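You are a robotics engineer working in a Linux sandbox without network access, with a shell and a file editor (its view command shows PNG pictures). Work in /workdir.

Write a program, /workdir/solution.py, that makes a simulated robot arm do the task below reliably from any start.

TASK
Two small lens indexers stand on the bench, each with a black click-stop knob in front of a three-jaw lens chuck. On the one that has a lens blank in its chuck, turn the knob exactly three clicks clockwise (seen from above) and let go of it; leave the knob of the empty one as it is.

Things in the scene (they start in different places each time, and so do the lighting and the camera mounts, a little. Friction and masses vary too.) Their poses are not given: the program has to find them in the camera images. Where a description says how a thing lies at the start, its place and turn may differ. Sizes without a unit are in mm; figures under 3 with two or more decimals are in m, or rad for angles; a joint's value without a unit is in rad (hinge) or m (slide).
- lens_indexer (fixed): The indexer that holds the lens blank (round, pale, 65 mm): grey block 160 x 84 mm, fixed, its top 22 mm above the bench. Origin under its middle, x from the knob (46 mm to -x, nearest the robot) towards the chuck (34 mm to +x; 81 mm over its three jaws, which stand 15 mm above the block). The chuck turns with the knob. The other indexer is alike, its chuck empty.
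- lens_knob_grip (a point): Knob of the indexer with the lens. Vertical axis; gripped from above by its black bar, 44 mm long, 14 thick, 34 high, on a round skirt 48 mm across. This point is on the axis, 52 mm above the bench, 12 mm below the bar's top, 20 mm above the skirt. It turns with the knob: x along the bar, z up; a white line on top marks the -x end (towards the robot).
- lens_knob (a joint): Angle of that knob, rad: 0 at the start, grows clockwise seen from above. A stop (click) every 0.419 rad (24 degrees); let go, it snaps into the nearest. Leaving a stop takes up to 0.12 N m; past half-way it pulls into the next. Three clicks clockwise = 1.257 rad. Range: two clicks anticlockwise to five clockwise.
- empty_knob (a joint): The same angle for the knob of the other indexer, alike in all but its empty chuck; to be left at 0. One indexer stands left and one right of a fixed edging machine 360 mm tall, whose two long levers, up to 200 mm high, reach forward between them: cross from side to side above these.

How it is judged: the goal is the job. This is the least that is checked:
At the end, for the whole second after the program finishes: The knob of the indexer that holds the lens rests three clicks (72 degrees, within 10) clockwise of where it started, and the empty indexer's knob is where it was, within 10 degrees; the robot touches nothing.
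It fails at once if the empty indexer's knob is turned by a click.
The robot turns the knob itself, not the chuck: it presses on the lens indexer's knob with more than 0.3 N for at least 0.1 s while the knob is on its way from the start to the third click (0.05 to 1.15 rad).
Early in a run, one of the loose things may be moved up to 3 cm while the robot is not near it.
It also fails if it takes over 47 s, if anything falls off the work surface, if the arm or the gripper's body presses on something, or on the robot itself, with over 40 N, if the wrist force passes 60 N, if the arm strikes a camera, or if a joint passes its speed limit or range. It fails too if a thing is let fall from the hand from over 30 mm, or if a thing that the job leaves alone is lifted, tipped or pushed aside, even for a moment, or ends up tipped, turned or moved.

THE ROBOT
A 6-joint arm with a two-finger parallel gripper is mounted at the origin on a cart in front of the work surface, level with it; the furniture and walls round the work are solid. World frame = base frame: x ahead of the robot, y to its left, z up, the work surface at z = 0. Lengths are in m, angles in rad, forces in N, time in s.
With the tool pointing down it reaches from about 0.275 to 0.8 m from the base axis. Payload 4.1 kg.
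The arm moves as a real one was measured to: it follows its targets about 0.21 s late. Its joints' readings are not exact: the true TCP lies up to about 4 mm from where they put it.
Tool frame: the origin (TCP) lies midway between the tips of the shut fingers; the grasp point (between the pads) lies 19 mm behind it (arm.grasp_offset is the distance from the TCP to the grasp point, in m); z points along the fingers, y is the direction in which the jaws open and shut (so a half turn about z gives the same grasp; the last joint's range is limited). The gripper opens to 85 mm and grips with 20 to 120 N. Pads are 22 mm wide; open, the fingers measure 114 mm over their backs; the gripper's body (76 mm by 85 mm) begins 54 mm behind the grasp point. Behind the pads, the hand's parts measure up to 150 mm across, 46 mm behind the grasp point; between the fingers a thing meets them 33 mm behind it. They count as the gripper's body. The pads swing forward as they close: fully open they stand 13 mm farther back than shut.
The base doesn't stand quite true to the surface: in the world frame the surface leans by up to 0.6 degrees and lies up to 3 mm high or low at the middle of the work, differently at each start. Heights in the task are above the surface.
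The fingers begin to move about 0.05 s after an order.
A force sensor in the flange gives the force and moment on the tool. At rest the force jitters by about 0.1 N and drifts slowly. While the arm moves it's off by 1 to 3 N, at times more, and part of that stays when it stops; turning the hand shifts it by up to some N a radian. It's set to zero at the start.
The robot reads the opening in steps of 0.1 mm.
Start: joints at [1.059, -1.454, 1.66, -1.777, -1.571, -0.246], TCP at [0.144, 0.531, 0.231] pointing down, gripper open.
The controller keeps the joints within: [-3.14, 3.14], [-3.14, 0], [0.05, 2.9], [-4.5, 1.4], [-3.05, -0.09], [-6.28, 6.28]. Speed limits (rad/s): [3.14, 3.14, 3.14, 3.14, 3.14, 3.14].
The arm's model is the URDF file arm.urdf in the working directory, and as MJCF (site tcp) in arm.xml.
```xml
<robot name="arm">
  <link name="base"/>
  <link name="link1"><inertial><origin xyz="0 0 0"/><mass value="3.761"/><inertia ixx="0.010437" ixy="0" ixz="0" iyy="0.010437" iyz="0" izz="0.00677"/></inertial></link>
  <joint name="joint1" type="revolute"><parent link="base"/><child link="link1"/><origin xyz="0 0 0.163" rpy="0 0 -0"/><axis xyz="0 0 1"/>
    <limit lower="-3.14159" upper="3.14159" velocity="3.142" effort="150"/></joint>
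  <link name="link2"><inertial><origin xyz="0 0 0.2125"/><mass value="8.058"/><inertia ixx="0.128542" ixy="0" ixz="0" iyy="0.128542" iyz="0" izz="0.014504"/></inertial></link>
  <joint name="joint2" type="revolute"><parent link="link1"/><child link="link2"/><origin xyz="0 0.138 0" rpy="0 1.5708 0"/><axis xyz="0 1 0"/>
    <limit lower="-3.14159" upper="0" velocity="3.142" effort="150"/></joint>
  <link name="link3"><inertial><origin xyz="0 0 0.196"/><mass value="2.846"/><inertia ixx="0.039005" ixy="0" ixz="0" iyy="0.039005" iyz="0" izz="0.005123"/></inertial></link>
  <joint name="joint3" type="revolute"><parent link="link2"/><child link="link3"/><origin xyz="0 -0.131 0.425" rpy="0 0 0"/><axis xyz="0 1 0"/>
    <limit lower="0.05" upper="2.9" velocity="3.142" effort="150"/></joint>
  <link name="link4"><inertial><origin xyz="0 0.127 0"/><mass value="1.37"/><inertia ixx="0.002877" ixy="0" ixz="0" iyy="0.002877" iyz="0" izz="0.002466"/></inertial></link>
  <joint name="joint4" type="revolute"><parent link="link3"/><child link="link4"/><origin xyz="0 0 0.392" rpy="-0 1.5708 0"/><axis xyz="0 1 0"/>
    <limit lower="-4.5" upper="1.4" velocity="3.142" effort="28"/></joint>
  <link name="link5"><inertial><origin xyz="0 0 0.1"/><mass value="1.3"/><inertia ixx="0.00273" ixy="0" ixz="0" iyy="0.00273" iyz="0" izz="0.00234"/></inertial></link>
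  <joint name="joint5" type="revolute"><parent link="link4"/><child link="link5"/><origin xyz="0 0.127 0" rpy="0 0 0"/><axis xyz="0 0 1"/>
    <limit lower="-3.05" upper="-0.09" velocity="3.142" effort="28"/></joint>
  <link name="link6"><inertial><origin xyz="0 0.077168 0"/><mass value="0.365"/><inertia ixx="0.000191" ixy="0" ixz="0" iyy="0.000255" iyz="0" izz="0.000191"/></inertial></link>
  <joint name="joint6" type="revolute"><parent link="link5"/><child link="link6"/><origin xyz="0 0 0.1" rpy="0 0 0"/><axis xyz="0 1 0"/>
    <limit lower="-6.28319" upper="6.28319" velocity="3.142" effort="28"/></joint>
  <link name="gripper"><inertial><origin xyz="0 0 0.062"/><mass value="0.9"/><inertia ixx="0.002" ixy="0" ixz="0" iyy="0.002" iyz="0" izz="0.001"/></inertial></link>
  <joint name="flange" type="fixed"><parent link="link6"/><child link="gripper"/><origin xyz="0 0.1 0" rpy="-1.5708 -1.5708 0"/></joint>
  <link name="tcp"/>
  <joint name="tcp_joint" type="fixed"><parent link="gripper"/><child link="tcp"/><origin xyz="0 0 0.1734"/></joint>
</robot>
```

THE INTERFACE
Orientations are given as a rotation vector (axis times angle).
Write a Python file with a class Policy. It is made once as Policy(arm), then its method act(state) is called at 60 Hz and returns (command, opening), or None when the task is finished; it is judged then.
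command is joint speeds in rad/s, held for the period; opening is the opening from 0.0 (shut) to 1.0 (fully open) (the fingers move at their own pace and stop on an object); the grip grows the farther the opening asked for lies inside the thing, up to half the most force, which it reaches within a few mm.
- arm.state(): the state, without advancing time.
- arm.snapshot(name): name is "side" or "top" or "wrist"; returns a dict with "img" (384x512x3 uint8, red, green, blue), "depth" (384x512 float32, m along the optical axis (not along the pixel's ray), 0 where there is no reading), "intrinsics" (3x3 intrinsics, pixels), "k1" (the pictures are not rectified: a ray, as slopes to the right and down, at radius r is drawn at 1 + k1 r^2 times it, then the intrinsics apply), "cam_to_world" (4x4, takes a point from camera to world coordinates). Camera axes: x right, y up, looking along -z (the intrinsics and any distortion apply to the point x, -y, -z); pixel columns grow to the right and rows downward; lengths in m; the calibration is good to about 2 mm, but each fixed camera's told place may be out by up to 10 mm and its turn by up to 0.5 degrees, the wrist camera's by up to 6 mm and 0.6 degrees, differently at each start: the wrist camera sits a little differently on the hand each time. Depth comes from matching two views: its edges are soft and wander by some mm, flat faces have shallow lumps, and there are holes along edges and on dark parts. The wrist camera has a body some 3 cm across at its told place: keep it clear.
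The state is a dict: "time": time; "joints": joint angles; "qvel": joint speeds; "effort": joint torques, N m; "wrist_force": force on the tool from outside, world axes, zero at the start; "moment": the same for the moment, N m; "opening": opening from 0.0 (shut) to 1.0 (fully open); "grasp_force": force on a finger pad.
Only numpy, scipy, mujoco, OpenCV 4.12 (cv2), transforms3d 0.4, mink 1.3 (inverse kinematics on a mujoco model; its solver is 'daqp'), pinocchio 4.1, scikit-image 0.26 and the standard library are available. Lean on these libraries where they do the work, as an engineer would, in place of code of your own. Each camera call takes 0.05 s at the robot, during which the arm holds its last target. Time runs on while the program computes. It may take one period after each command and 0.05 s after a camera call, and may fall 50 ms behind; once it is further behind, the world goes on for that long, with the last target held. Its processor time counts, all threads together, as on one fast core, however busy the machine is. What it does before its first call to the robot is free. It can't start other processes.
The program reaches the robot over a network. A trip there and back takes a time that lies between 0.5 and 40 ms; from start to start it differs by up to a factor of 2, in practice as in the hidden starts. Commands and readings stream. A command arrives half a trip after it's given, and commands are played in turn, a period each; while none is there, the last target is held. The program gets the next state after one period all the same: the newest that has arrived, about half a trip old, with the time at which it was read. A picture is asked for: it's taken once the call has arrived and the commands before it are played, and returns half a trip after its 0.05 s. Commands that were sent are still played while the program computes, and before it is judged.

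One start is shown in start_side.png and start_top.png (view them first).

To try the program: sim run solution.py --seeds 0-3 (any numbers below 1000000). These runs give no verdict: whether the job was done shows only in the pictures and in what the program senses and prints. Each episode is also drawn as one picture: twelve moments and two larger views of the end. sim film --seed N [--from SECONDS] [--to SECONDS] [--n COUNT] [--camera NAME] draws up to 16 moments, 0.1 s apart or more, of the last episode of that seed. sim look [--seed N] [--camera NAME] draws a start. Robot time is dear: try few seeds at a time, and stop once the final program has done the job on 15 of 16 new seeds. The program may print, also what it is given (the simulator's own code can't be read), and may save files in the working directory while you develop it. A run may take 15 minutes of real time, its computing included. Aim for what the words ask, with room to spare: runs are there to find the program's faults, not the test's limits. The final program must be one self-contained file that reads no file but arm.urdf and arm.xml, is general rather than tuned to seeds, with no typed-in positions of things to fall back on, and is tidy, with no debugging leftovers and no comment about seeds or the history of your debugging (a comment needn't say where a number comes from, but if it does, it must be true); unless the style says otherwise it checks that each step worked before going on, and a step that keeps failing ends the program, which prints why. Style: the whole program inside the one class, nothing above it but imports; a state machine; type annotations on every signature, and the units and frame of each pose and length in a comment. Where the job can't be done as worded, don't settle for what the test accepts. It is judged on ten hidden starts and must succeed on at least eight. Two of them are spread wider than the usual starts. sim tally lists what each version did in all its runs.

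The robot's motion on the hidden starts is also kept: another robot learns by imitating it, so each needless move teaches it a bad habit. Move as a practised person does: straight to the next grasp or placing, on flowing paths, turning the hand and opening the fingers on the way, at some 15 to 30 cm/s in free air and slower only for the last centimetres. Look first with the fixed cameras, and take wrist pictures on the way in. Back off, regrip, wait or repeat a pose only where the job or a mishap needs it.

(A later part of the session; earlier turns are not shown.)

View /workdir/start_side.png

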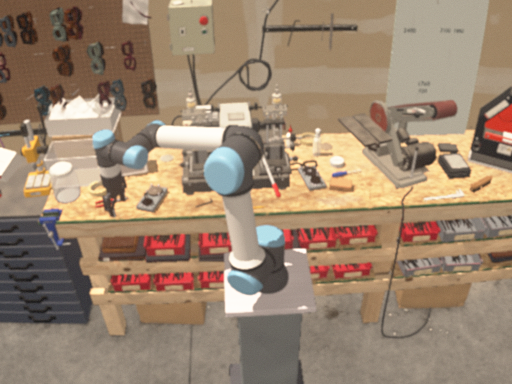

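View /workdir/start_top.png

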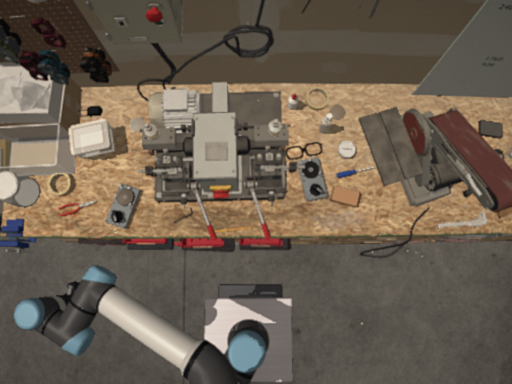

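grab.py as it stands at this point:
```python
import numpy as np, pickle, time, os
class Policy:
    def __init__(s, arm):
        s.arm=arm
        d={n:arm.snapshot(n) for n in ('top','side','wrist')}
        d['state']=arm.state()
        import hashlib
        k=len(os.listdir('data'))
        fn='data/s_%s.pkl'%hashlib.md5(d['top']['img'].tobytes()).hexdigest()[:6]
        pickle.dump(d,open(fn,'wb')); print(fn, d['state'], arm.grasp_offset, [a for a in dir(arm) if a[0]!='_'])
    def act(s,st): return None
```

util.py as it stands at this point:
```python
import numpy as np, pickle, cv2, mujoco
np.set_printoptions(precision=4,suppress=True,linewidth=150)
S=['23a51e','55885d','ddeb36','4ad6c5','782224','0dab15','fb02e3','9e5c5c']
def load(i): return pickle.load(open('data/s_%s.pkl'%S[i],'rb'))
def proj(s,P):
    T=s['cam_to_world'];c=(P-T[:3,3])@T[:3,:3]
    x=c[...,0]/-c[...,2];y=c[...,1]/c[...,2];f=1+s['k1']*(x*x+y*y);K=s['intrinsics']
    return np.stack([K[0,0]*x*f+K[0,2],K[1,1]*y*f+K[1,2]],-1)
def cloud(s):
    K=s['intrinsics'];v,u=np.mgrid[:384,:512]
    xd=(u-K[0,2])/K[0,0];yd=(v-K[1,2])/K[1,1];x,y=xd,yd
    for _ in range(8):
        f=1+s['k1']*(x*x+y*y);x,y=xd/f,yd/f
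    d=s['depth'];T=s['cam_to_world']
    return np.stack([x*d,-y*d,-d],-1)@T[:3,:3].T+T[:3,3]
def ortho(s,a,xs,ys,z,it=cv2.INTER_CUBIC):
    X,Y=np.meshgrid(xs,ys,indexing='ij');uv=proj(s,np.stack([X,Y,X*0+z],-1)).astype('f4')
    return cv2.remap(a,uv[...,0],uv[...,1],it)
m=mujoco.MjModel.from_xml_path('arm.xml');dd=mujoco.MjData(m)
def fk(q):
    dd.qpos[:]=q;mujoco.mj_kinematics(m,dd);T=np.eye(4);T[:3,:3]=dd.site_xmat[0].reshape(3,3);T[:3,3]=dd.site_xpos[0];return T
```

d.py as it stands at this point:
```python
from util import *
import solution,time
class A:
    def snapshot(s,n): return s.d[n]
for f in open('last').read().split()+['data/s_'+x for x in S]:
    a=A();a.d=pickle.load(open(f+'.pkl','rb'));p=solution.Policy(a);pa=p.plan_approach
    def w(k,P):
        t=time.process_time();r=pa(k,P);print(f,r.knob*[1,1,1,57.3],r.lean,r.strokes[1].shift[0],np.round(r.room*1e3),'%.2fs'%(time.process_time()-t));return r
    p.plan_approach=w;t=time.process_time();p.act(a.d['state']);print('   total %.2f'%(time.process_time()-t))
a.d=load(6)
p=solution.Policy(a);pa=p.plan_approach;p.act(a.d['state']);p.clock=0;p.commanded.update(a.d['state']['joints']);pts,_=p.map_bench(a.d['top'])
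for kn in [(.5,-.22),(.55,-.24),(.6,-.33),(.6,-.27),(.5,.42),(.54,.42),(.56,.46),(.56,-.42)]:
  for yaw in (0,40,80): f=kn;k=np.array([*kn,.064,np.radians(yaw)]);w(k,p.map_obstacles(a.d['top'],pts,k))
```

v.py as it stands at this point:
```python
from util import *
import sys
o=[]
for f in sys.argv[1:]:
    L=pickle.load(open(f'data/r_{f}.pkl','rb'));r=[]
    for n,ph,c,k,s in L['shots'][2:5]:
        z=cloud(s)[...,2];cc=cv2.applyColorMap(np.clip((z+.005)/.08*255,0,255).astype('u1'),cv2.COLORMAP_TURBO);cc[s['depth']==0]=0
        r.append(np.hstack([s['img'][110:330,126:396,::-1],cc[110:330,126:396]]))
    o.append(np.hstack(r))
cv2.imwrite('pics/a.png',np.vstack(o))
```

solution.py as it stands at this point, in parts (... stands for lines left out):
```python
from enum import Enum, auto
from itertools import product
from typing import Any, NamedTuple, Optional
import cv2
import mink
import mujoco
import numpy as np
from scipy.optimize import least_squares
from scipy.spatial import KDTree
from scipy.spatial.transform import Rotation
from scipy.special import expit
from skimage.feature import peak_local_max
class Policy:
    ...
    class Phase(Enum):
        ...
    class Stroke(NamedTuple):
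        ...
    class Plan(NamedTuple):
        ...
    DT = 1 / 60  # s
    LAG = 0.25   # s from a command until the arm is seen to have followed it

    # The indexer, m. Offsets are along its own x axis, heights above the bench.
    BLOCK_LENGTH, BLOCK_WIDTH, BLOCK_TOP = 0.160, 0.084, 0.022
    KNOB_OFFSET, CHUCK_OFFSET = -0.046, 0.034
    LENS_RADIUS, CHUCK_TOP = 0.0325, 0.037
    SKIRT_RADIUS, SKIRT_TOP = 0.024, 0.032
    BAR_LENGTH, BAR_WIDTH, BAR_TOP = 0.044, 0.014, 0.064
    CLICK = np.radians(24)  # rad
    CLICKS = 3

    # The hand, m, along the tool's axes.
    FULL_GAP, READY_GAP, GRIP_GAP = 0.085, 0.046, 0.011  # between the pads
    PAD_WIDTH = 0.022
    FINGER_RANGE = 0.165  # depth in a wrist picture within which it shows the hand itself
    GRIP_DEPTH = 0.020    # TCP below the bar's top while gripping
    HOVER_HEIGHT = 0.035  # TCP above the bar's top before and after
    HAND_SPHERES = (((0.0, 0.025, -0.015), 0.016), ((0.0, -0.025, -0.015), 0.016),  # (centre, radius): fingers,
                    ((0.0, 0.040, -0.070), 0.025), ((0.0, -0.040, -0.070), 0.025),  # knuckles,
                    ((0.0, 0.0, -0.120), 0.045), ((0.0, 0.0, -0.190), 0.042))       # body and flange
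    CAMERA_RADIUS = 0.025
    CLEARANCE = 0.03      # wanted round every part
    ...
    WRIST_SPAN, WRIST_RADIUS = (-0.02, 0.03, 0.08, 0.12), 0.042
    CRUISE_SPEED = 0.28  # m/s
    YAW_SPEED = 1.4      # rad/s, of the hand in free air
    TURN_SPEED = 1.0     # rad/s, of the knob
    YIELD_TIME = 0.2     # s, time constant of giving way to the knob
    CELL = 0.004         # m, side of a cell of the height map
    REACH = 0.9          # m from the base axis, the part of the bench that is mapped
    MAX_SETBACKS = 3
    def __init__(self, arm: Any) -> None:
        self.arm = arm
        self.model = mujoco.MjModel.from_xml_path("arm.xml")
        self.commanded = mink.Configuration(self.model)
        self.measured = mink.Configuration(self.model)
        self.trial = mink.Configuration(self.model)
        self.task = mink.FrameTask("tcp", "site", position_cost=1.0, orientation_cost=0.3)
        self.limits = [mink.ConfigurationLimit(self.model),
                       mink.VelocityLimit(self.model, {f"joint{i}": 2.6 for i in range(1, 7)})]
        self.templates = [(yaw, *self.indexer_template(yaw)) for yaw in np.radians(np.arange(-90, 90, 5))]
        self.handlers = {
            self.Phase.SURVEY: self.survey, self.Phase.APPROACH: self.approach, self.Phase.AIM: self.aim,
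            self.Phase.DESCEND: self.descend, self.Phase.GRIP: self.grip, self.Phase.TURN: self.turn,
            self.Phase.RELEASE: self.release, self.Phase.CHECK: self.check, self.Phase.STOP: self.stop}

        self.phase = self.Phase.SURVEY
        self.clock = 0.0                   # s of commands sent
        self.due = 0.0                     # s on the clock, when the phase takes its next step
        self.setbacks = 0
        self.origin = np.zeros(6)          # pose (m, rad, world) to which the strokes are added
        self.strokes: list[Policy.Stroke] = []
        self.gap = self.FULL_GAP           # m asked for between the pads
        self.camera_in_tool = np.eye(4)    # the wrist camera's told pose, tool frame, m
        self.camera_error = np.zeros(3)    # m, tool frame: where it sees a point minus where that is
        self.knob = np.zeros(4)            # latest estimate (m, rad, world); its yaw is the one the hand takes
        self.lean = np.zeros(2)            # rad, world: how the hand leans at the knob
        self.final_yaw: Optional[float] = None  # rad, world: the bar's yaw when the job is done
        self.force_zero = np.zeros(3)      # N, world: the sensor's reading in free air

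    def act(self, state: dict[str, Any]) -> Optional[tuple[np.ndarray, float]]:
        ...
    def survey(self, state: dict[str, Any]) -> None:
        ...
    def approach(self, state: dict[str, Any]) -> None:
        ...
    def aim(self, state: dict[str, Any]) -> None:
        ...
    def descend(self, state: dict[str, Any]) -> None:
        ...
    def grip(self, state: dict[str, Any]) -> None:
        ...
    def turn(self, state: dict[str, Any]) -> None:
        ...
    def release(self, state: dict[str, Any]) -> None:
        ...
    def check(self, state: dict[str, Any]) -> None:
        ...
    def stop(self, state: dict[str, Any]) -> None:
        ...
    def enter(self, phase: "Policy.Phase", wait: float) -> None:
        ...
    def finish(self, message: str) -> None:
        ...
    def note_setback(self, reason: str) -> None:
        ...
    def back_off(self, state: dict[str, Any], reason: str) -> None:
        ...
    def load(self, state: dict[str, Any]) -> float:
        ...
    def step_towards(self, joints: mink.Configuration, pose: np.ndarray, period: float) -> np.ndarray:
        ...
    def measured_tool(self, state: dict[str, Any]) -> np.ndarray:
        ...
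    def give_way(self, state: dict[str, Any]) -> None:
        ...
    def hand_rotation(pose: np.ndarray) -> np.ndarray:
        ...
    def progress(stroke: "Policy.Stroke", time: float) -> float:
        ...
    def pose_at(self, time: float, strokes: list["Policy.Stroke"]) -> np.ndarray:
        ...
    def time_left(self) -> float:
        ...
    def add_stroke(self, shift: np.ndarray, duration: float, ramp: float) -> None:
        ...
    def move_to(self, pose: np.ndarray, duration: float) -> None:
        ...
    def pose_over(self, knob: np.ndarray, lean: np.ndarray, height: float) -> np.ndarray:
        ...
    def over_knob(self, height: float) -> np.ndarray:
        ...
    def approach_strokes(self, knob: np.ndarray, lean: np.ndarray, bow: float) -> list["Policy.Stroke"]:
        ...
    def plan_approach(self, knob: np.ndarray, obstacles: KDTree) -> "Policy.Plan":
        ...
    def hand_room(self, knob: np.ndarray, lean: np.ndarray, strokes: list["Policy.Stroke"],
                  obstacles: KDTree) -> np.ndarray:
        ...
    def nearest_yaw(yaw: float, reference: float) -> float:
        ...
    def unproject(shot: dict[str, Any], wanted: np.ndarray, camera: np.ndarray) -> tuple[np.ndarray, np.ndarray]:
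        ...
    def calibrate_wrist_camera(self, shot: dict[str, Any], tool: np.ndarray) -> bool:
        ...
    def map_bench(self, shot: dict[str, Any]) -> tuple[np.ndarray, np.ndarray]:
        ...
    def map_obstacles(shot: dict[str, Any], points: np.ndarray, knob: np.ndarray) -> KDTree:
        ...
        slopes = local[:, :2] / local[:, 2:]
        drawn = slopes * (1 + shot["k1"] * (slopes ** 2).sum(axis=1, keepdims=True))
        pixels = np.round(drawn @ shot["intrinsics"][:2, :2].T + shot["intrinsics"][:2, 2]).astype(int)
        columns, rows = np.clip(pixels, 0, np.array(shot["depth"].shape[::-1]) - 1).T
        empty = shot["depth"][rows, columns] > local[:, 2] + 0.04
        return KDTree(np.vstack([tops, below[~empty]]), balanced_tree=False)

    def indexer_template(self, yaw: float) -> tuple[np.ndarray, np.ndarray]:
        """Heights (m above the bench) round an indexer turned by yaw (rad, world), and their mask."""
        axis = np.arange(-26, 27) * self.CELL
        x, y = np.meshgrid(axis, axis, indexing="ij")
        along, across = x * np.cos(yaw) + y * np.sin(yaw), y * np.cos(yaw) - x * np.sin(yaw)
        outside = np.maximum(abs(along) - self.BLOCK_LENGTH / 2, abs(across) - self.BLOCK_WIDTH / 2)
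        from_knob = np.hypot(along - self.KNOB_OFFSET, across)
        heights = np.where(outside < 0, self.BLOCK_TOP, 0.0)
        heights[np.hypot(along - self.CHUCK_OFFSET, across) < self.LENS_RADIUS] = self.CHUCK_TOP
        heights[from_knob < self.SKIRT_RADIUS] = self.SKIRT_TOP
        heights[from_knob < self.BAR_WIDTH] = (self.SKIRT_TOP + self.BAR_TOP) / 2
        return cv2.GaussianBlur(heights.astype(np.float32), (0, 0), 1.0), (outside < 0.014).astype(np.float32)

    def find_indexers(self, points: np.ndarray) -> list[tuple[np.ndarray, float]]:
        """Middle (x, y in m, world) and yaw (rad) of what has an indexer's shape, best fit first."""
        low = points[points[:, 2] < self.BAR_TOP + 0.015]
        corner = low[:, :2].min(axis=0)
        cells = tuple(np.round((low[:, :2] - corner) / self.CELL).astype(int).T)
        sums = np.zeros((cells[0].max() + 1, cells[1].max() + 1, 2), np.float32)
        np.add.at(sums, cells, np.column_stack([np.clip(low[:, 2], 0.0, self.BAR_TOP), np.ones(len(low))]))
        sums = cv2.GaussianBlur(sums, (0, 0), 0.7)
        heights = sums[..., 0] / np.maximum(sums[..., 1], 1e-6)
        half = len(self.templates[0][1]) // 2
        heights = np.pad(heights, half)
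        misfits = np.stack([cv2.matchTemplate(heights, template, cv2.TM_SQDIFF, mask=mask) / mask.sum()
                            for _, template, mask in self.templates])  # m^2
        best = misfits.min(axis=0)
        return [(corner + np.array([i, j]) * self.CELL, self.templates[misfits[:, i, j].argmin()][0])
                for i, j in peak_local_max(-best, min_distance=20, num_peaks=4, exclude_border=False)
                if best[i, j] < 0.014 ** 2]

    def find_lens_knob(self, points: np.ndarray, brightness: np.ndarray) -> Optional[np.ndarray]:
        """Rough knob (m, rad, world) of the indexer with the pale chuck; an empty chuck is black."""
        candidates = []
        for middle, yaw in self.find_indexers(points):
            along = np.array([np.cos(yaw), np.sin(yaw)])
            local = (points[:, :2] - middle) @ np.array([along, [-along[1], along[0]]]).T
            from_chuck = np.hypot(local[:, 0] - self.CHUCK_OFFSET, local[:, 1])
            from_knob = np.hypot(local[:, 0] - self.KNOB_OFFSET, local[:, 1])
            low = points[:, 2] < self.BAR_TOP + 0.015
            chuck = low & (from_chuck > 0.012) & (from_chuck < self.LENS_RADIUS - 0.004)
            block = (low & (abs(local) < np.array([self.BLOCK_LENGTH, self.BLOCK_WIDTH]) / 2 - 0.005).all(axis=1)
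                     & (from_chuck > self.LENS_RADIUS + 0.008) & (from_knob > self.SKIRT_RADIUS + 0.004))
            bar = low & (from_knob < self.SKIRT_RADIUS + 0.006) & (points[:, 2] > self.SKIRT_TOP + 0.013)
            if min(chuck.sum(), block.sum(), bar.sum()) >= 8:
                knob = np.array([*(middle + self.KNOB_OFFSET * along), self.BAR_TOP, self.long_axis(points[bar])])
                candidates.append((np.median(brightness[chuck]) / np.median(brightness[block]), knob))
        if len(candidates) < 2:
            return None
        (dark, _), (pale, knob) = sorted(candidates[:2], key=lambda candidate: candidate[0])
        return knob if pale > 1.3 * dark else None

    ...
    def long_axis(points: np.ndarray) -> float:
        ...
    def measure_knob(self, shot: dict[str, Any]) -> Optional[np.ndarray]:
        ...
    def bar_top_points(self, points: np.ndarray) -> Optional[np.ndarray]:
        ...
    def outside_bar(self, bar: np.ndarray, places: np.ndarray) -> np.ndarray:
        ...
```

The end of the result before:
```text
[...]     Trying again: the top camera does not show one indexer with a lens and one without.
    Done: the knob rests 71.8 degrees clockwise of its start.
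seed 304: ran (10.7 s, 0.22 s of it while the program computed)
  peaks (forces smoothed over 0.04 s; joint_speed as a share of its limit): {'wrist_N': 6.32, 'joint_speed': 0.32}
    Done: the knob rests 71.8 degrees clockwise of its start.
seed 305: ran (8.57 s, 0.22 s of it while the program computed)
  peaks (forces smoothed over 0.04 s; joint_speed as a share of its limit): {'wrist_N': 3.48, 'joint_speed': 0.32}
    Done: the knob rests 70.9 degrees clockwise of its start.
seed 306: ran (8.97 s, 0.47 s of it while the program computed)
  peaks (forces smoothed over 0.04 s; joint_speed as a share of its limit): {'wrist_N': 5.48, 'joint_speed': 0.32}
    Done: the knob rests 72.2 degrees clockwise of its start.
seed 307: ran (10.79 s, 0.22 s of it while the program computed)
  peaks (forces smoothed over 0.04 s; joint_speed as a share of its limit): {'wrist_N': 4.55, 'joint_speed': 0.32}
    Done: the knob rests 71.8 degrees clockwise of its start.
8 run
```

```bash
cd /workdir; sim run grab.py --seeds 303 | grep -o 'data/s_[0-9a-f]*' | tee -a last; cat > e.py <<'E'
from util import *
import solution
p=solution.Policy(None)
for f in ['data/s_'+x for x in S]+open('last').read().split():
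    d=pickle.load(open(f+'.pkl','rb'));p.commanded.update(d['state']['joints']);P,g=p.map_bench(d['top']);print(f)
    for c,yaw in p.find_indexers(P):
        u=np.array([np.cos(yaw),np.sin(yaw)]);r=np.linalg.norm(P[:,:2]-c-u*.034,axis=1);rk=np.linalg.norm(P[:,:2]-c+u*.046,axis=1);h=P[:,2]
        l=(P[:,:2]-c)@u;w=(P[:,:2]-c)@[-u[1],u[0]];blk=(abs(l)<.075)&(abs(w)<.037)&(r>.04)&(rk>.028)&(h<.079);ch=(r>.012)&(r<.0285)&(h<.079)
        print('  ',c,round(np.degrees(yaw)),ch.sum(),blk.sum(),((rk<.03)&(h>.045)&(h<.079)).sum(),'%.2f'%(np.median(g[ch])/np.median(g[blk])))
s=d['top'];xs=np.arange(.75,.28,-.0017);ys=np.arange(.65,-.6,-.0017);z=np.where(s['depth']>0,cloud(s)[...,2],-1).astype('f4')
a=ortho(s,s['img'],xs,ys,.022)[...,::-1];h=ortho(s,z,xs,ys,.022,cv2.INTER_NEAREST)
c=cv2.applyColorMap(np.clip((h+.015)/.09*255,0,255).astype('u1'),cv2.COLORMAP_TURBO);c[h==-1]=0
cv2.imwrite('pics/a.png',cv2.resize(np.vstack([a,c]),None,fx=2,fy=2))
E
python e.py 2>/dev/null
```

View /workdir/pics/a.png

```text
data/s_7d3be3
data/s_23a51e
   [ 0.529  -0.3224] -35 142 257 45 0.68
   [0.605  0.4536] -10 135 234 54 0.23
   [ 0.501  -0.4784] 65 157 257 0 1.00
   [ 0.545  -0.6584] 60 135 154 27 0.95
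data/s_55885d
   [0.4709 0.4258] 45 149 244 46 0.80
   [ 0.5109 -0.3182] -10 143 257 55 0.27
data/s_ddeb36
   [ 0.5068 -0.2252] 5 147 253 36 0.69
   [0.5748 0.4588] 5 129 216 45 0.20
   [ 0.4948 -0.4852] -90 108 246 0 1.00
   [ 0.5508 -0.6612] 65 135 148 26 0.95
data/s_4ad6c5
   [0.5168 0.4231] 15 135 228 57 0.69
   [ 0.5408 -0.3569] 5 143 248 54 0.24
data/s_782224
   [ 0.5316 -0.2934] -15 143 252 51 0.62
   [0.4756 0.4426] 5 146 253 50 0.19
   [ 0.4236 -0.4654] -90 115 259 0 1.01
data/s_0dab15
   [0.4969 0.4861] -15 138 239 47 0.76
   [ 0.5329 -0.3219] -45 136 251 43 0.21
data/s_fb02e3
   [ 0.4993 -0.2887] -20 140 253 50 0.69
   [0.5873 0.4313] 15 123 235 47 0.30
   [ 0.4433 -0.4527] -90 115 267 0 1.01
data/s_9e5c5c
   [0.5023 0.4903] 5 147 247 54 0.66
   [ 0.4983 -0.3577] 25 146 254 58 0.18
   [ 0.4863 -0.5217] 65 158 248 0 1.00
data/s_9cd77a
   [ 0.574  -0.4013] 20 138 230 48 0.74
   [0.546  0.4147] 15 117 220 47 0.24
   [ 0.43   -0.5213] 75 162 240 0 1.06
   [ 0.53   -0.6693] 70 135 151 13 0.93
data/s_d30abb
   [ 0.5417 -0.3743] 20 137 238 57 0.66
   [0.5617 0.4777] -5 135 234 50 0.23
   [ 0.4217 -0.4783] -90 111 256 0 1.04
data/s_a6a8f1
   [ 0.5462 -0.3781] 5 136 251 31 0.75
   [0.5422 0.4339] -15 141 236 41 0.25
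   [ 0.4742 -0.5261] -90 110 238 0 1.00
   [ 0.7862 -0.3381] 45 79 223 0 0.94
data/s_7d3be3
   [ 0.5338 -0.3447] 10 139 248 48 0.23
   [ 0.4618 -0.5087] 70 165 248 0 1.01
   [ 0.5498 -0.6607] 65 163 148 25 0.95
```

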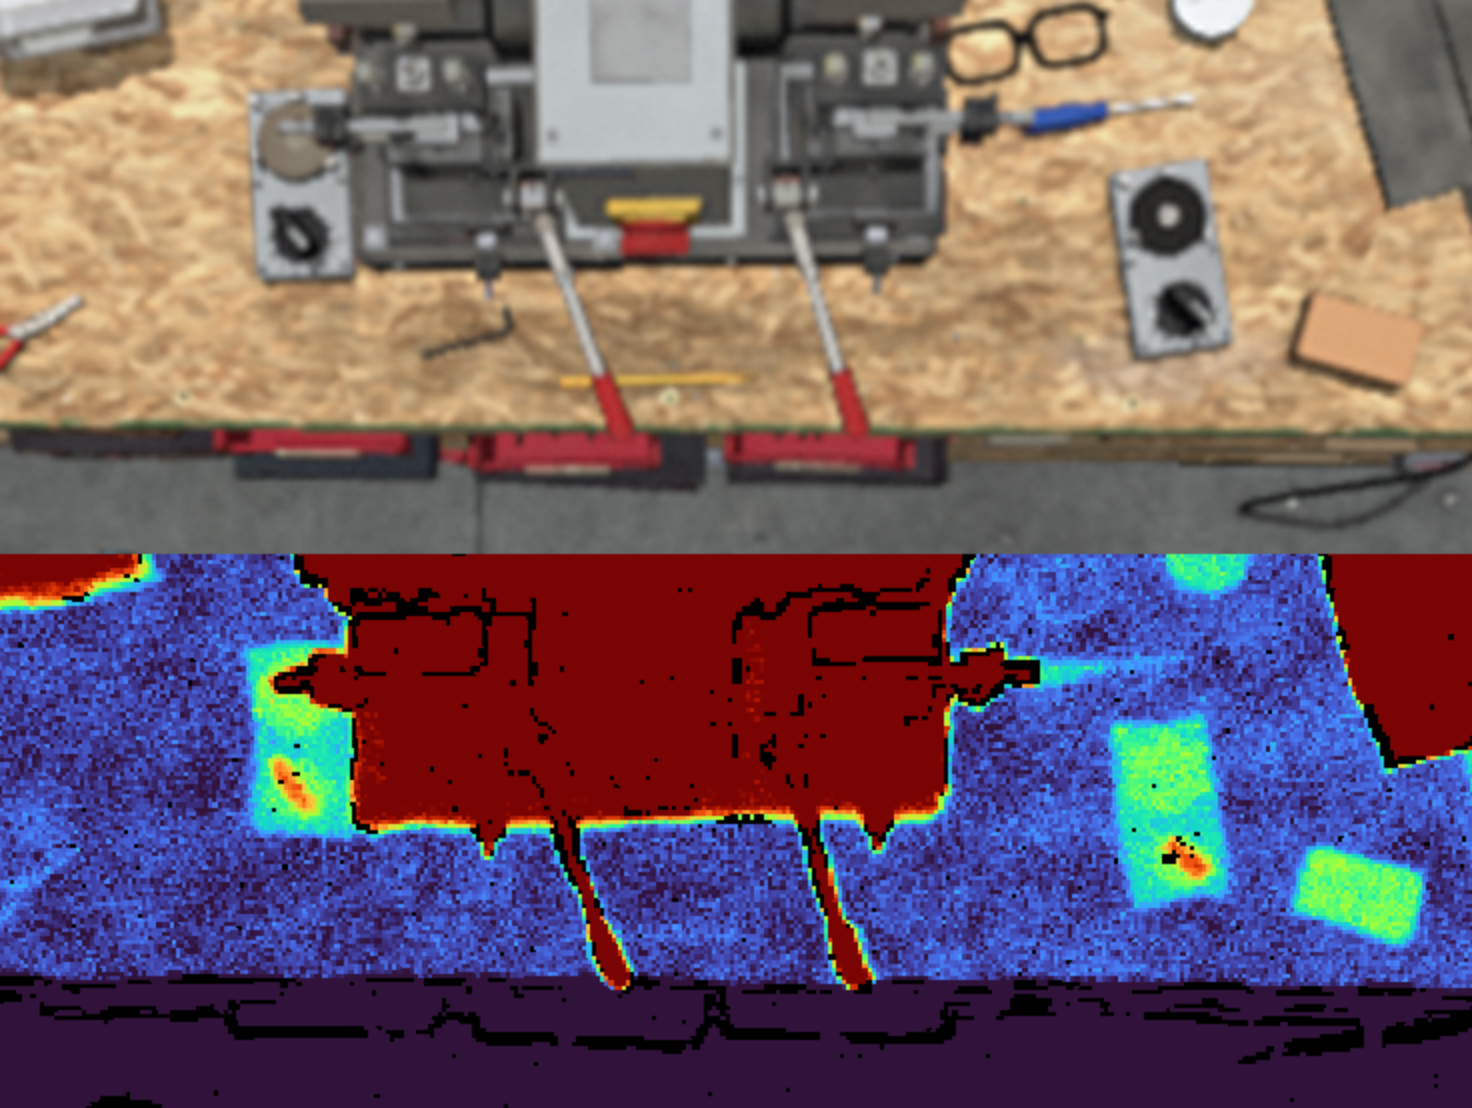

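```bash
cd /workdir; python - <<'E'
s=open('solution.py').read()
def R(a,b):
    global s
    assert s.count(a)==1,a
    s=s.replace(a,b)
i=s.index("        half = len(self.templates[0][1])");j=s.index("        best = misfits.min(axis=0)")
s=s[:i]+'''        seen = cv2.erode((sums[..., 1] > 0.1).astype(np.float32), np.ones((3, 3), np.uint8))
        half = len(self.templates[0][1]) // 2
        heights, seen = np.pad(heights, half), np.pad(seen, half)

        # Mean squared misfit, m^2, for every place and yaw. A hidden cell counts as a fixed, small misfit.
        squares = np.where(seen > 0, heights ** 2, np.float32(0.008 ** 2))
        layers = np.dstack([squares, seen * heights, seen])
        misfits = np.stack([
            cv2.matchTemplate(layers, np.dstack([mask, -2 * mask * template, mask * template ** 2]), cv2.TM_CCORR)
            / mask.sum() for _, template, mask in self.templates])
'''+s[j:]
R("num_peaks=4","num_peaks=12")
R('''            if min(chuck.sum(), block.sum(), bar.sum()) >= 8:
                knob = np.array([*(middle + self.KNOB_OFFSET * along), self.BAR_TOP, self.long_axis(points[bar])])
                candidates.append((np.median(brightness[chuck]) / np.median(brightness[block]), knob))
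''','''            if min(chuck.sum(), block.sum(), bar.sum()) < 8:
                continue
            grey = np.median(brightness[block])
            if np.median(brightness[low & (from_knob < self.SKIRT_RADIUS)]) < 0.6 * grey:
                knob = np.array([*(middle + self.KNOB_OFFSET * along), self.BAR_TOP, self.long_axis(points[bar])])
                candidates.append((np.median(brightness[chuck]) / grey, knob))
''')
open('solution.py','w').write(s)
e=open('e.py').read()
e=e.replace("import solution","import types\nsolution=types.ModuleType('s');exec(open('solution.py').read().replace('argmin()][0])','argmin()][0],np.sqrt(best[i,j]))').replace('for middle, yaw in','for middle, yaw, _ in'),solution.__dict__)").replace("for c,yaw in p.find_indexers(P):","print('  =>',p.find_lens_knob(P,g))\n    for c,yaw,mf in p.find_indexers(P)[:5]:").replace("print('  ',c,","print('  %.1f'%(mf*1e3),'dark %.2f'%(np.median(g[(rk<.024)&(h<.079)])/np.median(g[blk])),c,")
open('e.py','w').write(e)
E
python e.py 2>/dev/null
```

```text
data/s_23a51e
  => [ 0.4913 -0.296   0.064  -2.9643]
  3.9 dark 0.30 [ 0.529  -0.3224] -35 142 257 45 0.68
  5.2 dark 0.35 [0.605  0.4536] -10 135 234 54 0.23
  7.6 dark nan [ 0.665  -0.5384] 20 0 0 0 nan
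  7.7 dark nan [0.505  0.7936] -35 0 0 0 nan
  7.7 dark nan [ 0.753  -0.1344] -10 0 20 0 nan
data/s_55885d
  => [0.4384 0.3933 0.064  1.3446]
  4.1 dark 0.37 [0.4709 0.4258] 45 149 244 46 0.80
  4.7 dark 0.34 [ 0.5109 -0.3182] -10 143 257 55 0.27
  7.6 dark nan [ 0.7749 -0.0862] -90 0 6 0 nan
  7.7 dark nan [ 0.8869 -0.3102] 70 0 0 0 nan
  7.7 dark nan [ 0.6549 -0.5222] 15 0 0 0 nan
data/s_ddeb36
  => [ 0.4609 -0.2292  0.064   0.7885]
  3.7 dark 0.30 [ 0.5068 -0.2252] 5 147 253 36 0.69
  4.6 dark 0.38 [0.5748 0.4588] 5 129 216 45 0.20
  7.6 dark nan [0.6588 0.6668] -45 0 0 0 nan
  7.7 dark nan [ 0.7348 -0.1172] -15 0 2 0 nan
  7.7 dark nan [ 0.6708 -0.5292] 15 0 0 0 nan
data/s_4ad6c5
  => [0.4723 0.4112 0.064  0.7954]
  4.3 dark 0.39 [0.5168 0.4231] 15 135 228 57 0.69
  4.7 dark 0.43 [ 0.5408 -0.3569] 5 143 248 54 0.24
  7.6 dark nan [0.6368 0.6871] -40 0 5 0 nan
  7.7 dark nan [ 0.7608 -0.1049] -90 0 8 0 nan
  7.7 dark nan [0.7208 0.5911] -70 15 73 0 1.02
data/s_782224
  => [ 0.4872 -0.2815  0.064  -2.8341]
  3.7 dark 0.27 [ 0.5316 -0.2934] -15 143 252 51 0.62
  4.9 dark 0.26 [0.4756 0.4426] 5 146 253 50 0.19
  7.6 dark nan [ 0.6636 -0.5294] 15 0 0 0 nan
  7.6 dark nan [ 0.7716 -0.0974] -90 0 9 0 nan
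  7.6 dark nan [0.4716 0.8146] -30 0 0 0 nan
data/s_0dab15
  => [ 0.4525  0.4981  0.064  -2.8382]
  4.3 dark 0.37 [0.4969 0.4861] -15 138 239 47 0.76
  4.4 dark 0.37 [ 0.5329 -0.3219] -45 136 251 43 0.21
  7.6 dark nan [0.4769 0.8101] -30 0 0 0 nan
  7.7 dark nan [ 0.7689 -0.1019] 80 0 4 0 nan
  7.7 dark nan [ 0.6529 -0.5379] 20 0 0 0 nan
data/s_fb02e3
  => [ 0.4561 -0.273   0.064  -2.8042]
  4.0 dark 0.39 [ 0.4993 -0.2887] -20 140 253 50 0.69
  5.3 dark 0.35 [0.5873 0.4313] 15 123 235 47 0.30
  7.6 dark nan [0.4753 0.8113] -30 0 0 0 nan
  7.6 dark nan [ 0.6593 -0.5367] 20 0 0 0 nan
  7.6 dark 1.16 [0.6073 0.7473] 45 0 23 0 nan
data/s_9e5c5c
  => [0.4565 0.4863 0.064  0.8218]
  4.2 dark 0.29 [0.5023 0.4903] 5 147 247 54 0.66
  5.2 dark 0.32 [ 0.4983 -0.3577] 25 146 254 58 0.18
  7.6 dark nan [0.4863 0.8063] -30 0 0 0 nan
  7.6 dark nan [ 0.6823 -0.5337] 15 0 0 0 nan
  7.7 dark nan [0.7183 0.6023] -65 0 44 0 nan
data/s_9cd77a
  => [ 0.5307 -0.417   0.064   1.0332]
  4.9 dark 0.36 [ 0.574  -0.4013] 20 138 230 48 0.74
  5.6 dark 0.30 [0.546  0.4147] 15 117 220 47 0.24
  7.6 dark nan [ 0.65   -0.5373] 15 0 3 0 nan
  7.6 dark nan [0.478  0.8107] -30 0 0 0 nan
  7.7 dark 0.88 [0.766  0.5747] 25 0 76 22 nan
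data/s_d30abb
  => [ 0.4985 -0.3901  0.064   1.0258]
  4.2 dark 0.35 [ 0.5417 -0.3743] 20 137 238 57 0.66
  5.0 dark 0.33 [0.5617 0.4777] -5 135 234 50 0.23
  7.6 dark nan [0.5417 0.7657] -40 0 4 0 nan
  7.6 dark nan [ 0.7257 -0.5103] 15 0 0 0 nan
  7.7 dark nan [0.7177 0.6017] -60 0 31 0 nan
data/s_a6a8f1
  => [ 0.5004 -0.3821  0.064  -2.5219]
  4.0 dark 0.30 [ 0.5462 -0.3781] 5 136 251 31 0.75
  4.8 dark 0.26 [0.5422 0.4339] -15 141 236 41 0.25
  7.6 dark nan [0.6462 0.6739] -30 0 37 0 nan
  7.6 dark nan [0.4902 0.8019] -30 0 0 0 nan
  7.6 dark nan [ 0.7062 -0.5261] 20 0 0 0 nan
data/s_7d3be3
  => None
  4.9 dark 0.32 [ 0.5338 -0.3447] 10 139 248 48 0.23
  7.6 dark nan [0.6258 0.6993] -30 0 25 0 nan
  7.7 dark nan [ 0.6698 -0.5407] 15 0 2 0 nan
  7.7 dark nan [ 0.7138 -0.1207] -20 0 4 0 nan
  7.7 dark nan [ 0.8378 -0.4287] 60 0 0 0 nan
```

```bash
cd /workdir; python - <<'E'
s=open('solution.py').read()
def R(a,b):
    global s
    assert s.count(a)==1,a
    s=s.replace(a,b)
def cut(a,b,new):
    global s
    i=s.index(a);j=s.index(b,i);s=s[:i]+new+s[j:]
cut("    def indexer_template(","        axis = np.arange",'''    def indexer_template(self, yaw: float) -> np.ndarray:
        """For each of LEVELS, the cells of a height map that lie at that level on and round an
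        indexer turned by yaw (rad, world). The weights add up to 1."""
''')
cut("        from_knob = np.hypot(along - self.KNOB_OFFSET, across)","    def find_indexers",'''        from_knob = np.hypot(along - self.KNOB_OFFSET, across)
        on_chuck = np.hypot(along - self.CHUCK_OFFSET, across) < self.LENS_RADIUS
        level = np.select([from_knob < self.BAR_WIDTH, on_chuck | (from_knob < self.SKIRT_RADIUS),
                           outside < -self.CELL / 2, (outside > self.CELL / 2) & (outside < 0.016)], [3, 2, 1, 0], -1)
        layers = (level[..., None] == np.arange(len(self.LEVELS))).astype(np.float32)
        return layers / layers.sum()

''')
cut("        seen = cv2.erode(","    def find_lens_knob",'''
        # Squared misfit (m^2) of each cell to each level; capped, so that what hides part of an
        # indexer, or stands against it, counts for little.
        cap = 0.013 ** 2
        layers = np.minimum((heights[..., None] - self.LEVELS) ** 2, cap).astype(np.float32)
        layers[sums[..., 1] < 0.1] = 0.7 * cap
        half = len(self.templates[0][1]) // 2
        layers = np.pad(layers, ((half, half), (half, half), (0, 0)), constant_values=cap)
        misfits = np.stack([cv2.matchTemplate(layers, template, cv2.TM_CCORR) for _, template in self.templates])
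        best = misfits.min(axis=0)
        return [(corner + np.array([i, j]) * self.CELL, self.templates[misfits[:, i, j].argmin()][0])
                for i, j in peak_local_max(-best, min_distance=20, num_peaks=6, exclude_border=False)
                if best[i, j] < 0.55 * cap]

''')
R("(yaw, *self.indexer_template(yaw))","(yaw, self.indexer_template(yaw))")
R("    CLICK = np","    # As the top camera sees them: bench, block, chuck and skirt, and the blurred middle of the knob.\n    LEVELS = (0.0, BLOCK_TOP, (CHUCK_TOP + SKIRT_TOP) / 2, (SKIRT_TOP + BAR_TOP) / 2)\n    CLICK = np")
open('solution.py','w').write(s)
E
python e.py 2>/dev/null;  OMP_NUM_THREADS=1 python d.py | head -24
```

```text
data/s_23a51e
  => [ 0.4913 -0.296   0.064  -2.9643]
  4.4 dark 0.30 [ 0.529  -0.3224] -35 142 257 45 0.68
  5.3 dark 0.31 [0.605  0.4536] -5 139 235 54 0.23
  7.9 dark 0.96 [ 0.485  -0.4984] 65 161 239 0 1.00
  9.4 dark 1.18 [ 0.513  -0.6584] 20 139 244 0 1.00
data/s_55885d
  => [0.4357 0.4003 0.064  1.3446]
  4.7 dark 0.33 [0.4709 0.4298] 40 144 256 46 0.80
  4.7 dark 0.33 [ 0.5109 -0.3182] -5 146 249 55 0.26
  8.0 dark 0.93 [ 0.4629 -0.4662] 80 155 241 0 1.00
  9.2 dark 1.09 [ 0.5349 -0.6742] -75 21 193 13 1.13
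  9.4 dark 0.93 [ 0.7189 -0.3702] -10 118 243 0 1.01
data/s_ddeb36
  => [ 0.4609 -0.2292  0.064   0.7885]
  4.2 dark 0.30 [ 0.5068 -0.2252] 5 147 253 36 0.69
  4.9 dark 0.38 [0.5748 0.4588] 5 129 216 45 0.20
  8.1 dark 1.07 [ 0.4868 -0.4612] -80 146 244 0 0.99
  9.3 dark 1.19 [ 0.5188 -0.6612] 25 139 260 0 0.97
  9.4 dark 1.23 [ 0.7668 -0.3292] 40 123 203 0 0.75
data/s_4ad6c5
  => [0.4723 0.4112 0.064  0.7954]
  4.7 dark 0.39 [0.5168 0.4231] 15 135 228 57 0.69
  4.8 dark 0.43 [ 0.5408 -0.3569] 5 143 248 54 0.24
  8.0 dark 1.06 [ 0.4488 -0.5209] 80 158 229 0 1.03
  9.4 dark 1.12 [ 0.5088 -0.6729] 25 150 247 0 0.95
  9.5 dark 0.94 [ 0.7248 -0.3969] 50 127 240 0 0.98
data/s_782224
  => [ 0.4872 -0.2815  0.064  -2.8341]
  4.4 dark 0.27 [ 0.5316 -0.2934] -15 143 252 51 0.62
  5.0 dark 0.26 [0.4756 0.4426] 5 146 253 50 0.19
  8.0 dark 1.03 [ 0.4276 -0.4374] -85 146 266 0 1.01
  9.3 dark 0.97 [ 0.7076 -0.3774] -10 106 253 0 1.10
  9.3 dark 1.36 [ 0.4996 -0.6574] 25 129 249 0 0.95
data/s_0dab15
  => [ 0.4525  0.4981  0.064  -2.8382]
  4.7 dark 0.37 [0.4969 0.4861] -15 138 239 47 0.76
  4.9 dark 0.37 [ 0.5329 -0.3219] -45 136 251 43 0.21
  8.1 dark 0.92 [ 0.4689 -0.4779] 70 147 231 0 1.00
  9.1 dark 1.17 [ 0.7569 -0.3339] 30 106 204 0 0.98
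  9.4 dark 1.37 [ 0.5049 -0.6539] 15 125 255 0 0.94
data/s_fb02e3
  => [ 0.4561 -0.273   0.064  -2.8042]
  4.4 dark 0.39 [ 0.4993 -0.2887] -20 140 253 50 0.69
  5.6 dark 0.35 [0.5873 0.4313] 15 123 235 47 0.30
  7.8 dark 1.00 [ 0.4433 -0.4767] 85 150 240 0 1.03
  9.2 dark 0.97 [ 0.7113 -0.3527] 85 138 234 0 0.99
  9.4 dark 1.14 [ 0.5273 -0.6287] -75 153 284 0 0.75
data/s_9e5c5c
  => [0.4565 0.4863 0.064  0.8218]
  4.6 dark 0.29 [0.5023 0.4903] 5 147 247 54 0.66
  5.0 dark 0.32 [ 0.4983 -0.3577] 25 146 254 58 0.18
  8.1 dark 1.04 [ 0.4663 -0.5377] 65 162 232 0 1.00
  9.3 dark 1.33 [ 0.7663 -0.3337] 40 125 223 0 0.94
  9.4 dark 1.03 [ 0.5463 -0.6817] -75 14 216 11 0.97
data/s_9cd77a
  => [ 0.5307 -0.417   0.064   1.0332]
  5.0 dark 0.36 [ 0.574  -0.4013] 20 138 230 48 0.74
  5.7 dark 0.29 [0.546  0.4147] 20 117 226 47 0.24
  7.9 dark 1.11 [ 0.43   -0.5413] 85 138 234 0 1.06
  9.2 dark 0.98 [ 0.526  -0.6693] 85 169 190 15 0.96
data/s_d30abb
  => [ 0.4985 -0.3901  0.064   1.0258]
  4.8 dark 0.35 [ 0.5417 -0.3743] 20 137 238 57 0.66
  5.1 dark 0.33 [0.5617 0.4777] -5 135 234 50 0.23
  8.3 dark 1.03 [ 0.4297 -0.4983] 85 140 238 0 1.05
  9.1 dark 1.42 [ 0.7617 -0.3423] 50 113 226 0 0.95
  9.4 dark 1.20 [ 0.5177 -0.6303] -70 144 263 0 0.99
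data/s_a6a8f1
  => [ 0.5004 -0.3821  0.064  -2.5219]
  4.6 dark 0.30 [ 0.5462 -0.3781] 5 136 251 31 0.75
  5.2 dark 0.26 [0.5422 0.4339] -15 141 236 41 0.25
  8.0 dark 1.01 [ 0.4662 -0.5381] 80 138 256 0 1.01
  9.1 dark 1.23 [ 0.7662 -0.3461] 65 139 220 0 0.97
data/s_7d3be3
  => [ 0.5518  0.3993  0.064  -2.5224]
  5.0 dark 0.32 [ 0.5338 -0.3447] 10 139 248 48 0.23
  7.3 dark 0.33 [0.5978 0.3993] 0 86 227 56 0.69
  7.8 dark 1.04 [ 0.4578 -0.5287] 80 154 259 0 1.02
  9.2 dark 1.29 [ 0.7698 -0.3367] 65 146 248 0 0.71
  9.4 dark 1.07 [ 0.5098 -0.6647] 25 142 245 0 0.82
data/s_9cd77a [ 0.5307 -0.417   0.064  59.1998] [0.  0.2] -0.0 [32. 76.  3. 70. 21. 27. 16. inf] 0.31s
   total 0.74
data/s_d30abb [ 0.4985 -0.3901  0.064  58.7781] [-0.0707  0.0707] -0.0 [55. inf 18. inf 38. 43. 31. inf] 0.12s
   total 0.56
data/s_a6a8f1 [  0.5004  -0.3821   0.064  215.522 ] [0. 0.] -0.0 [inf 53. inf 21. 38. 43. 64. inf] 0.02s
   total 0.45
data/s_7d3be3 [  0.5518   0.3993   0.064  215.4924] [-0.0707  0.0707] -0.0 [58. 24. 52. 12. 34. 38. 72. 31.] 0.30s
   total 0.74
data/s_23a51e [ 0.4913 -0.296   0.064  10.1575] [0. 0.] -0.0 [inf inf inf inf inf inf 58. inf] 0.00s
   total 0.45
data/s_55885d [ 0.4357  0.4003  0.064  77.0456] [0. 0.] -0.0 [44. inf 23. inf inf inf 55. inf] 0.01s
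   total 0.45
data/s_ddeb36 [ 0.4609 -0.2292  0.064  45.1806] [0. 0.] -0.0 [inf 80. inf 57. inf inf 41. inf] 0.00s
   total 0.43
data/s_4ad6c5 [ 0.4723  0.4112  0.064  45.5746] [0. 0.] -0.0 [48. inf 30. inf inf inf 32. inf] 0.00s
   total 0.42
data/s_782224 [ 0.4872 -0.2815  0.064  17.6188] [0. 0.] -0.0 [inf inf inf 75. inf inf 49. inf] 0.00s
   total 0.43
data/s_0dab15 [ 0.4525  0.4981  0.064  17.3868] [0. 0.] -0.0 [inf inf inf inf inf inf inf inf] 0.00s
   total 0.42
data/s_fb02e3 [ 0.4561 -0.273   0.064  19.3332] [0. 0.] -0.0 [inf inf inf inf inf inf 60. inf] 0.00s
   total 0.43
data/s_9e5c5c [ 0.4565  0.4863  0.064  47.0882] [0. 0.] -0.0 [inf inf inf inf inf inf inf inf] 0.00s
   total 0.43
```

```bash
cd /workdir; awk 'length>120' solution.py; for s in 303 211 400-407; do sim run solution.py --seeds $s | grep -v -e drawn -e printed -e ' run$' | sed 's/(forces.*limit)//'; done
```

```text
seed 303: ran (9.78 s, 0.69 s of it while the program computed)
  peaks : {'wrist_N': 8.34, 'joint_speed': 0.54}
    Done: the knob rests 71.7 degrees clockwise of its start.
seed 211: ran (11.42 s, 0.77 s of it while the program computed)
  peaks : {'wrist_N': 14.21, 'joint_speed': 0.32}
    Done: the knob rests 71.3 degrees clockwise of its start.
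seed 400: ran (8.97 s, 0.45 s of it while the program computed)
  peaks : {'wrist_N': 6.09, 'joint_speed': 0.32}
    Done: the knob rests 72.3 degrees clockwise of its start.
seed 401: ran (10.82 s, 0.42 s of it while the program computed)
  peaks : {'wrist_N': 6.66, 'joint_speed': 0.32}
    Done: the knob rests 72.7 degrees clockwise of its start.
seed 402: ran (8.81 s, 0.41 s of it while the program computed)
  peaks : {'wrist_N': 8.98, 'joint_speed': 0.32}
    Done: the knob rests 72.7 degrees clockwise of its start.
seed 403: ran (9.06 s, 0.42 s of it while the program computed)
  peaks : {'wrist_N': 7.27, 'joint_speed': 0.32}
    Done: the knob rests 71.8 degrees clockwise of its start.
seed 404: ran (10.66 s, 0.42 s of it while the program computed)
  peaks : {'wrist_N': 6.41, 'joint_speed': 0.32}
    Done: the knob rests 73.0 degrees clockwise of its start.
seed 405: ran (8.94 s, 0.41 s of it while the program computed)
  peaks : {'wrist_N': 4.94, 'joint_speed': 0.32}
    Done: the knob rests 72.7 degrees clockwise of its start.
seed 406: ran (10.93 s, 0.4 s of it while the program computed)
  peaks : {'wrist_N': 10.07, 'joint_speed': 0.32}
    Done: the knob rests 71.6 degrees clockwise of its start.
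seed 407: ran (11.01 s, 0.4 s of it while the program computed)
  peaks : {'wrist_N': 7.77, 'joint_speed': 0.32}
    Done: the knob rests 71.7 degrees clockwise of its start.
```

```bash
cd /workdir; sim run solution.py --seeds 408-415 | grep -v -e drawn -e printed | sed 's/(forces.*limit)//'; python - <<'E'
import cv2,glob,os,numpy as np
t=[]
for s in [*range(400,416),211,303]:
    im=cv2.imread(max(glob.glob(f'pics/film_*_{s}.png'),key=os.path.getmtime))[675:]
    x=np.hstack([im[20:330,130:470],cv2.resize(im[110:330,700:1080],(535,310))]);x=(255*(x/255)**.75).astype('u1');cv2.putText(x,str(s),(5,25),0,.8,(0,255,255),2);t.append(cv2.resize(x,None,fx=.7,fy=.7,interpolation=cv2.INTER_AREA))
cv2.imwrite('pics/a.png',np.vstack([np.hstack(t[i:i+3]) for i in range(0,18,3)]))
E
sim tally | tail -7; rm -f dev*.py inj*.py v9.py; grep -n -i -e seed -e debug solution.py
```

View /workdir/pics/a.png

```text
seed 408: ran (5.18 s, 3.1 s of it while the program computed)
  peaks : {'wrist_N': 0.02, 'joint_speed': 0.0}
    Trying again: there is no room for the hand at the knob.
    Trying again: there is no room for the hand at the knob.
    Trying again: there is no room for the hand at the knob.
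    Giving up: there is no room for the hand at the knob.
seed 409: ran (10.83 s, 0.43 s of it while the program computed)
  peaks : {'wrist_N': 4.24, 'joint_speed': 0.32}
    Done: the knob rests 71.7 degrees clockwise of its start.
seed 410: ran (10.82 s, 0.42 s of it while the program computed)
  peaks : {'wrist_N': 8.32, 'joint_speed': 0.32}
    Done: the knob rests 71.9 degrees clockwise of its start.
seed 411: ran (9.01 s, 0.42 s of it while the program computed)
  peaks : {'wrist_N': 4.38, 'joint_speed': 0.32}
    Done: the knob rests 71.2 degrees clockwise of its start.
seed 412: ran (10.54 s, 0.38 s of it while the program computed)
  peaks : {'wrist_N': 6.02, 'joint_speed': 0.32}
    Done: the knob rests 71.9 degrees clockwise of its start.
seed 413: ran (10.72 s, 0.4 s of it while the program computed)
  peaks : {'wrist_N': 3.38, 'joint_speed': 0.32}
    Done: the knob rests 72.4 degrees clockwise of its start.
seed 414: ran (10.82 s, 0.4 s of it while the program computed)
  peaks : {'wrist_N': 9.67, 'joint_speed': 0.32}
    Done: the knob rests 72.5 degrees clockwise of its start.
seed 415: ran (10.57 s, 0.4 s of it while the program computed)
  peaks : {'wrist_N': 7.24, 'joint_speed': 0.32}
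    Done: the knob rests 71.5 degrees clockwise of its start.
8 run
version 7, solution.py: 16 runs, on seeds 100-115; peak wrist force 17 N, highest fall 0 mm, largest shift of a thing to be left alone 0 mm
version 8, dev1.py: 1 runs, on seeds 0; peak wrist force 12 N, highest fall 0 mm, largest shift of a thing to be left alone 0 mm
version 9, solution.py: 16 runs, on seeds 200-215; peak wrist force 52 N, highest fall 0 mm, largest shift of a thing to be left alone 0 mm
version 10, dev.py: 2 runs, on seeds 211,215; peak wrist force 14 N, highest fall 0 mm, largest shift of a thing to be left alone 0 mm
version 11, dev1.py: 1 runs, on seeds 0; peak wrist force 11 N, highest fall 0 mm, largest shift of a thing to be left alone 0 mm
version 12, solution.py: 9 runs, on seeds 211,300-307; peak wrist force 14 N, highest fall 0 mm, largest shift of a thing to be left alone 0 mm
version 13, solution.py as it stands: 18 runs, on seeds 211,303,400-415; peak wrist force 14 N, highest fall 0 mm, largest shift of a thing to be left alone 0 mm
```

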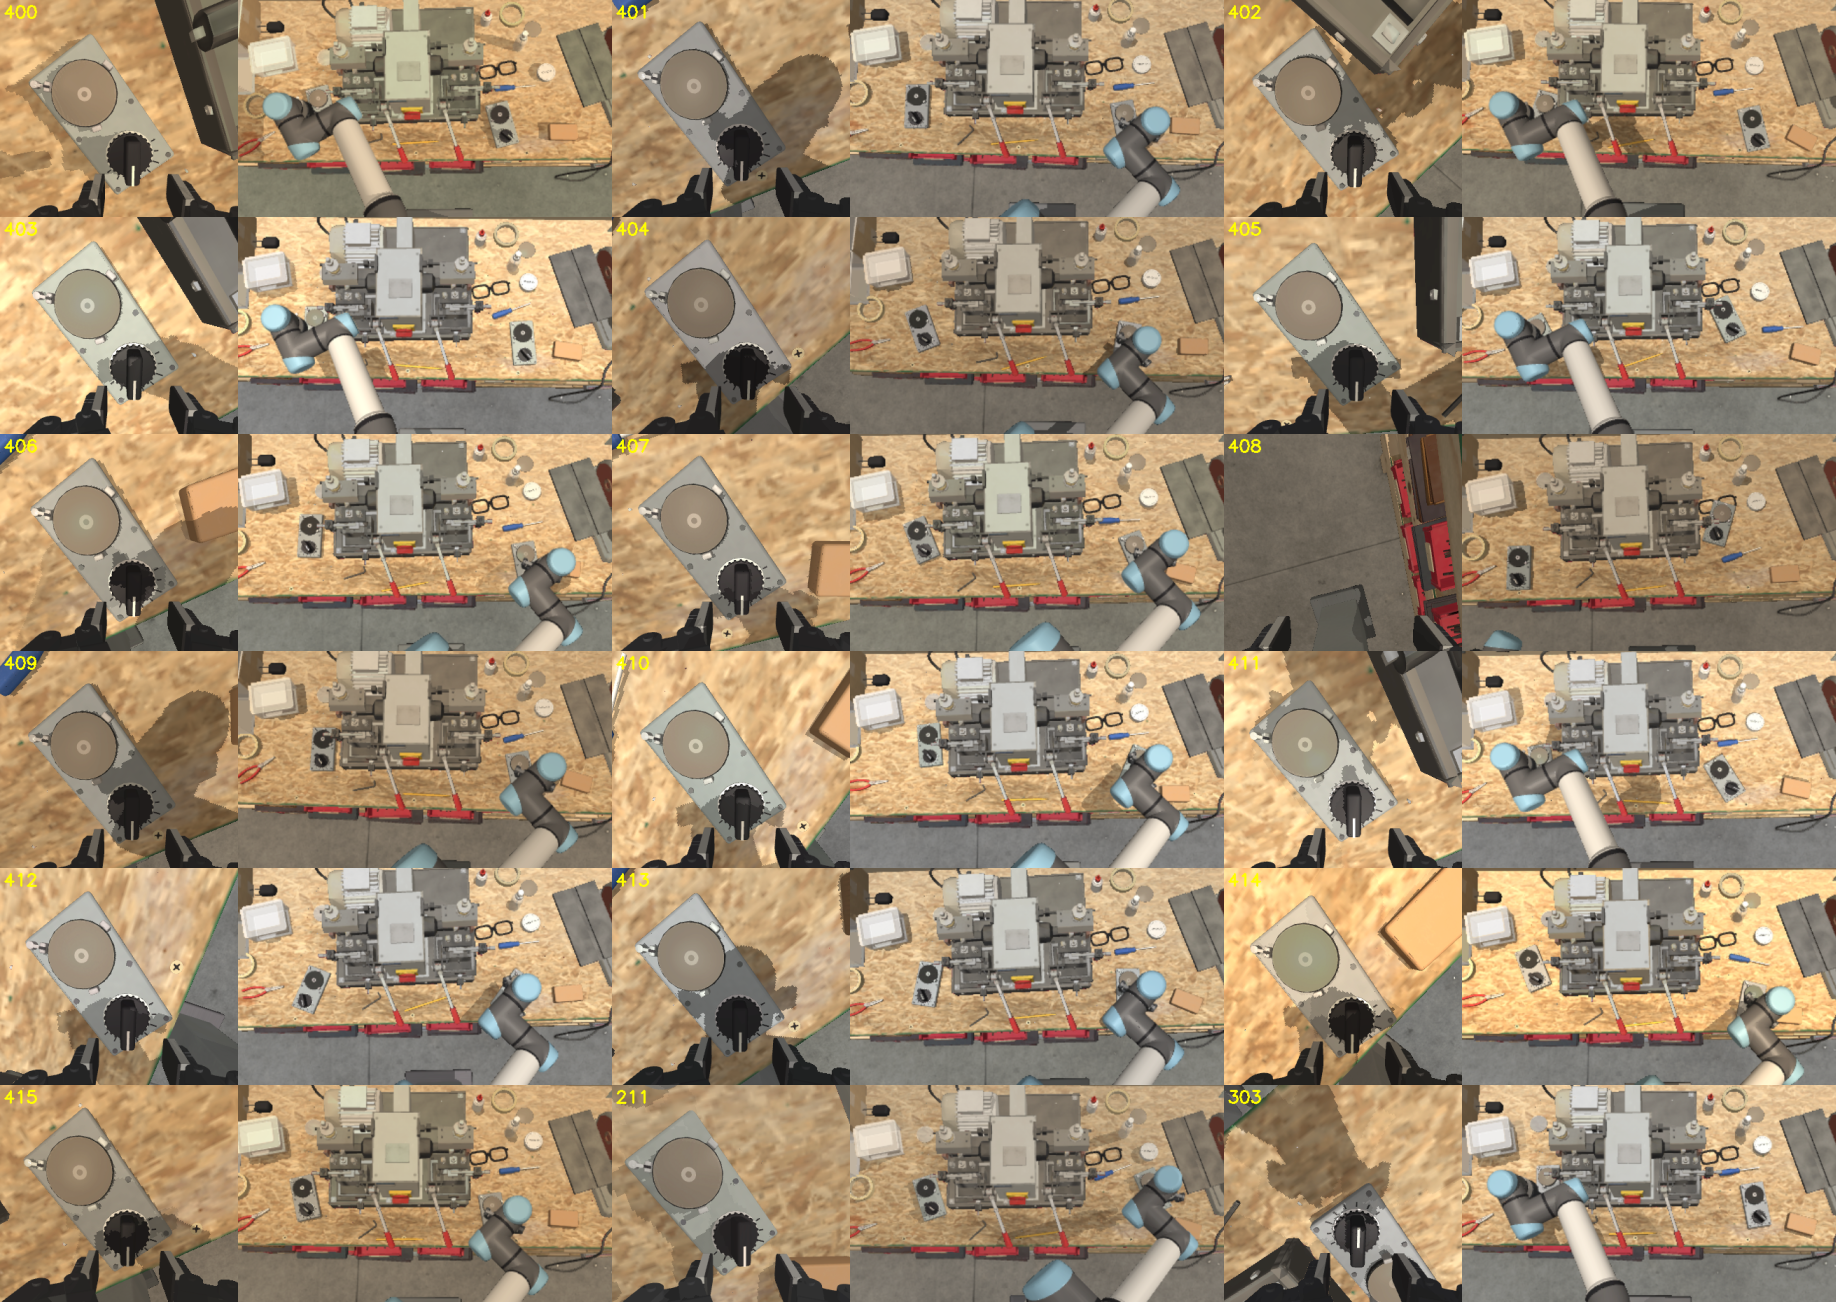

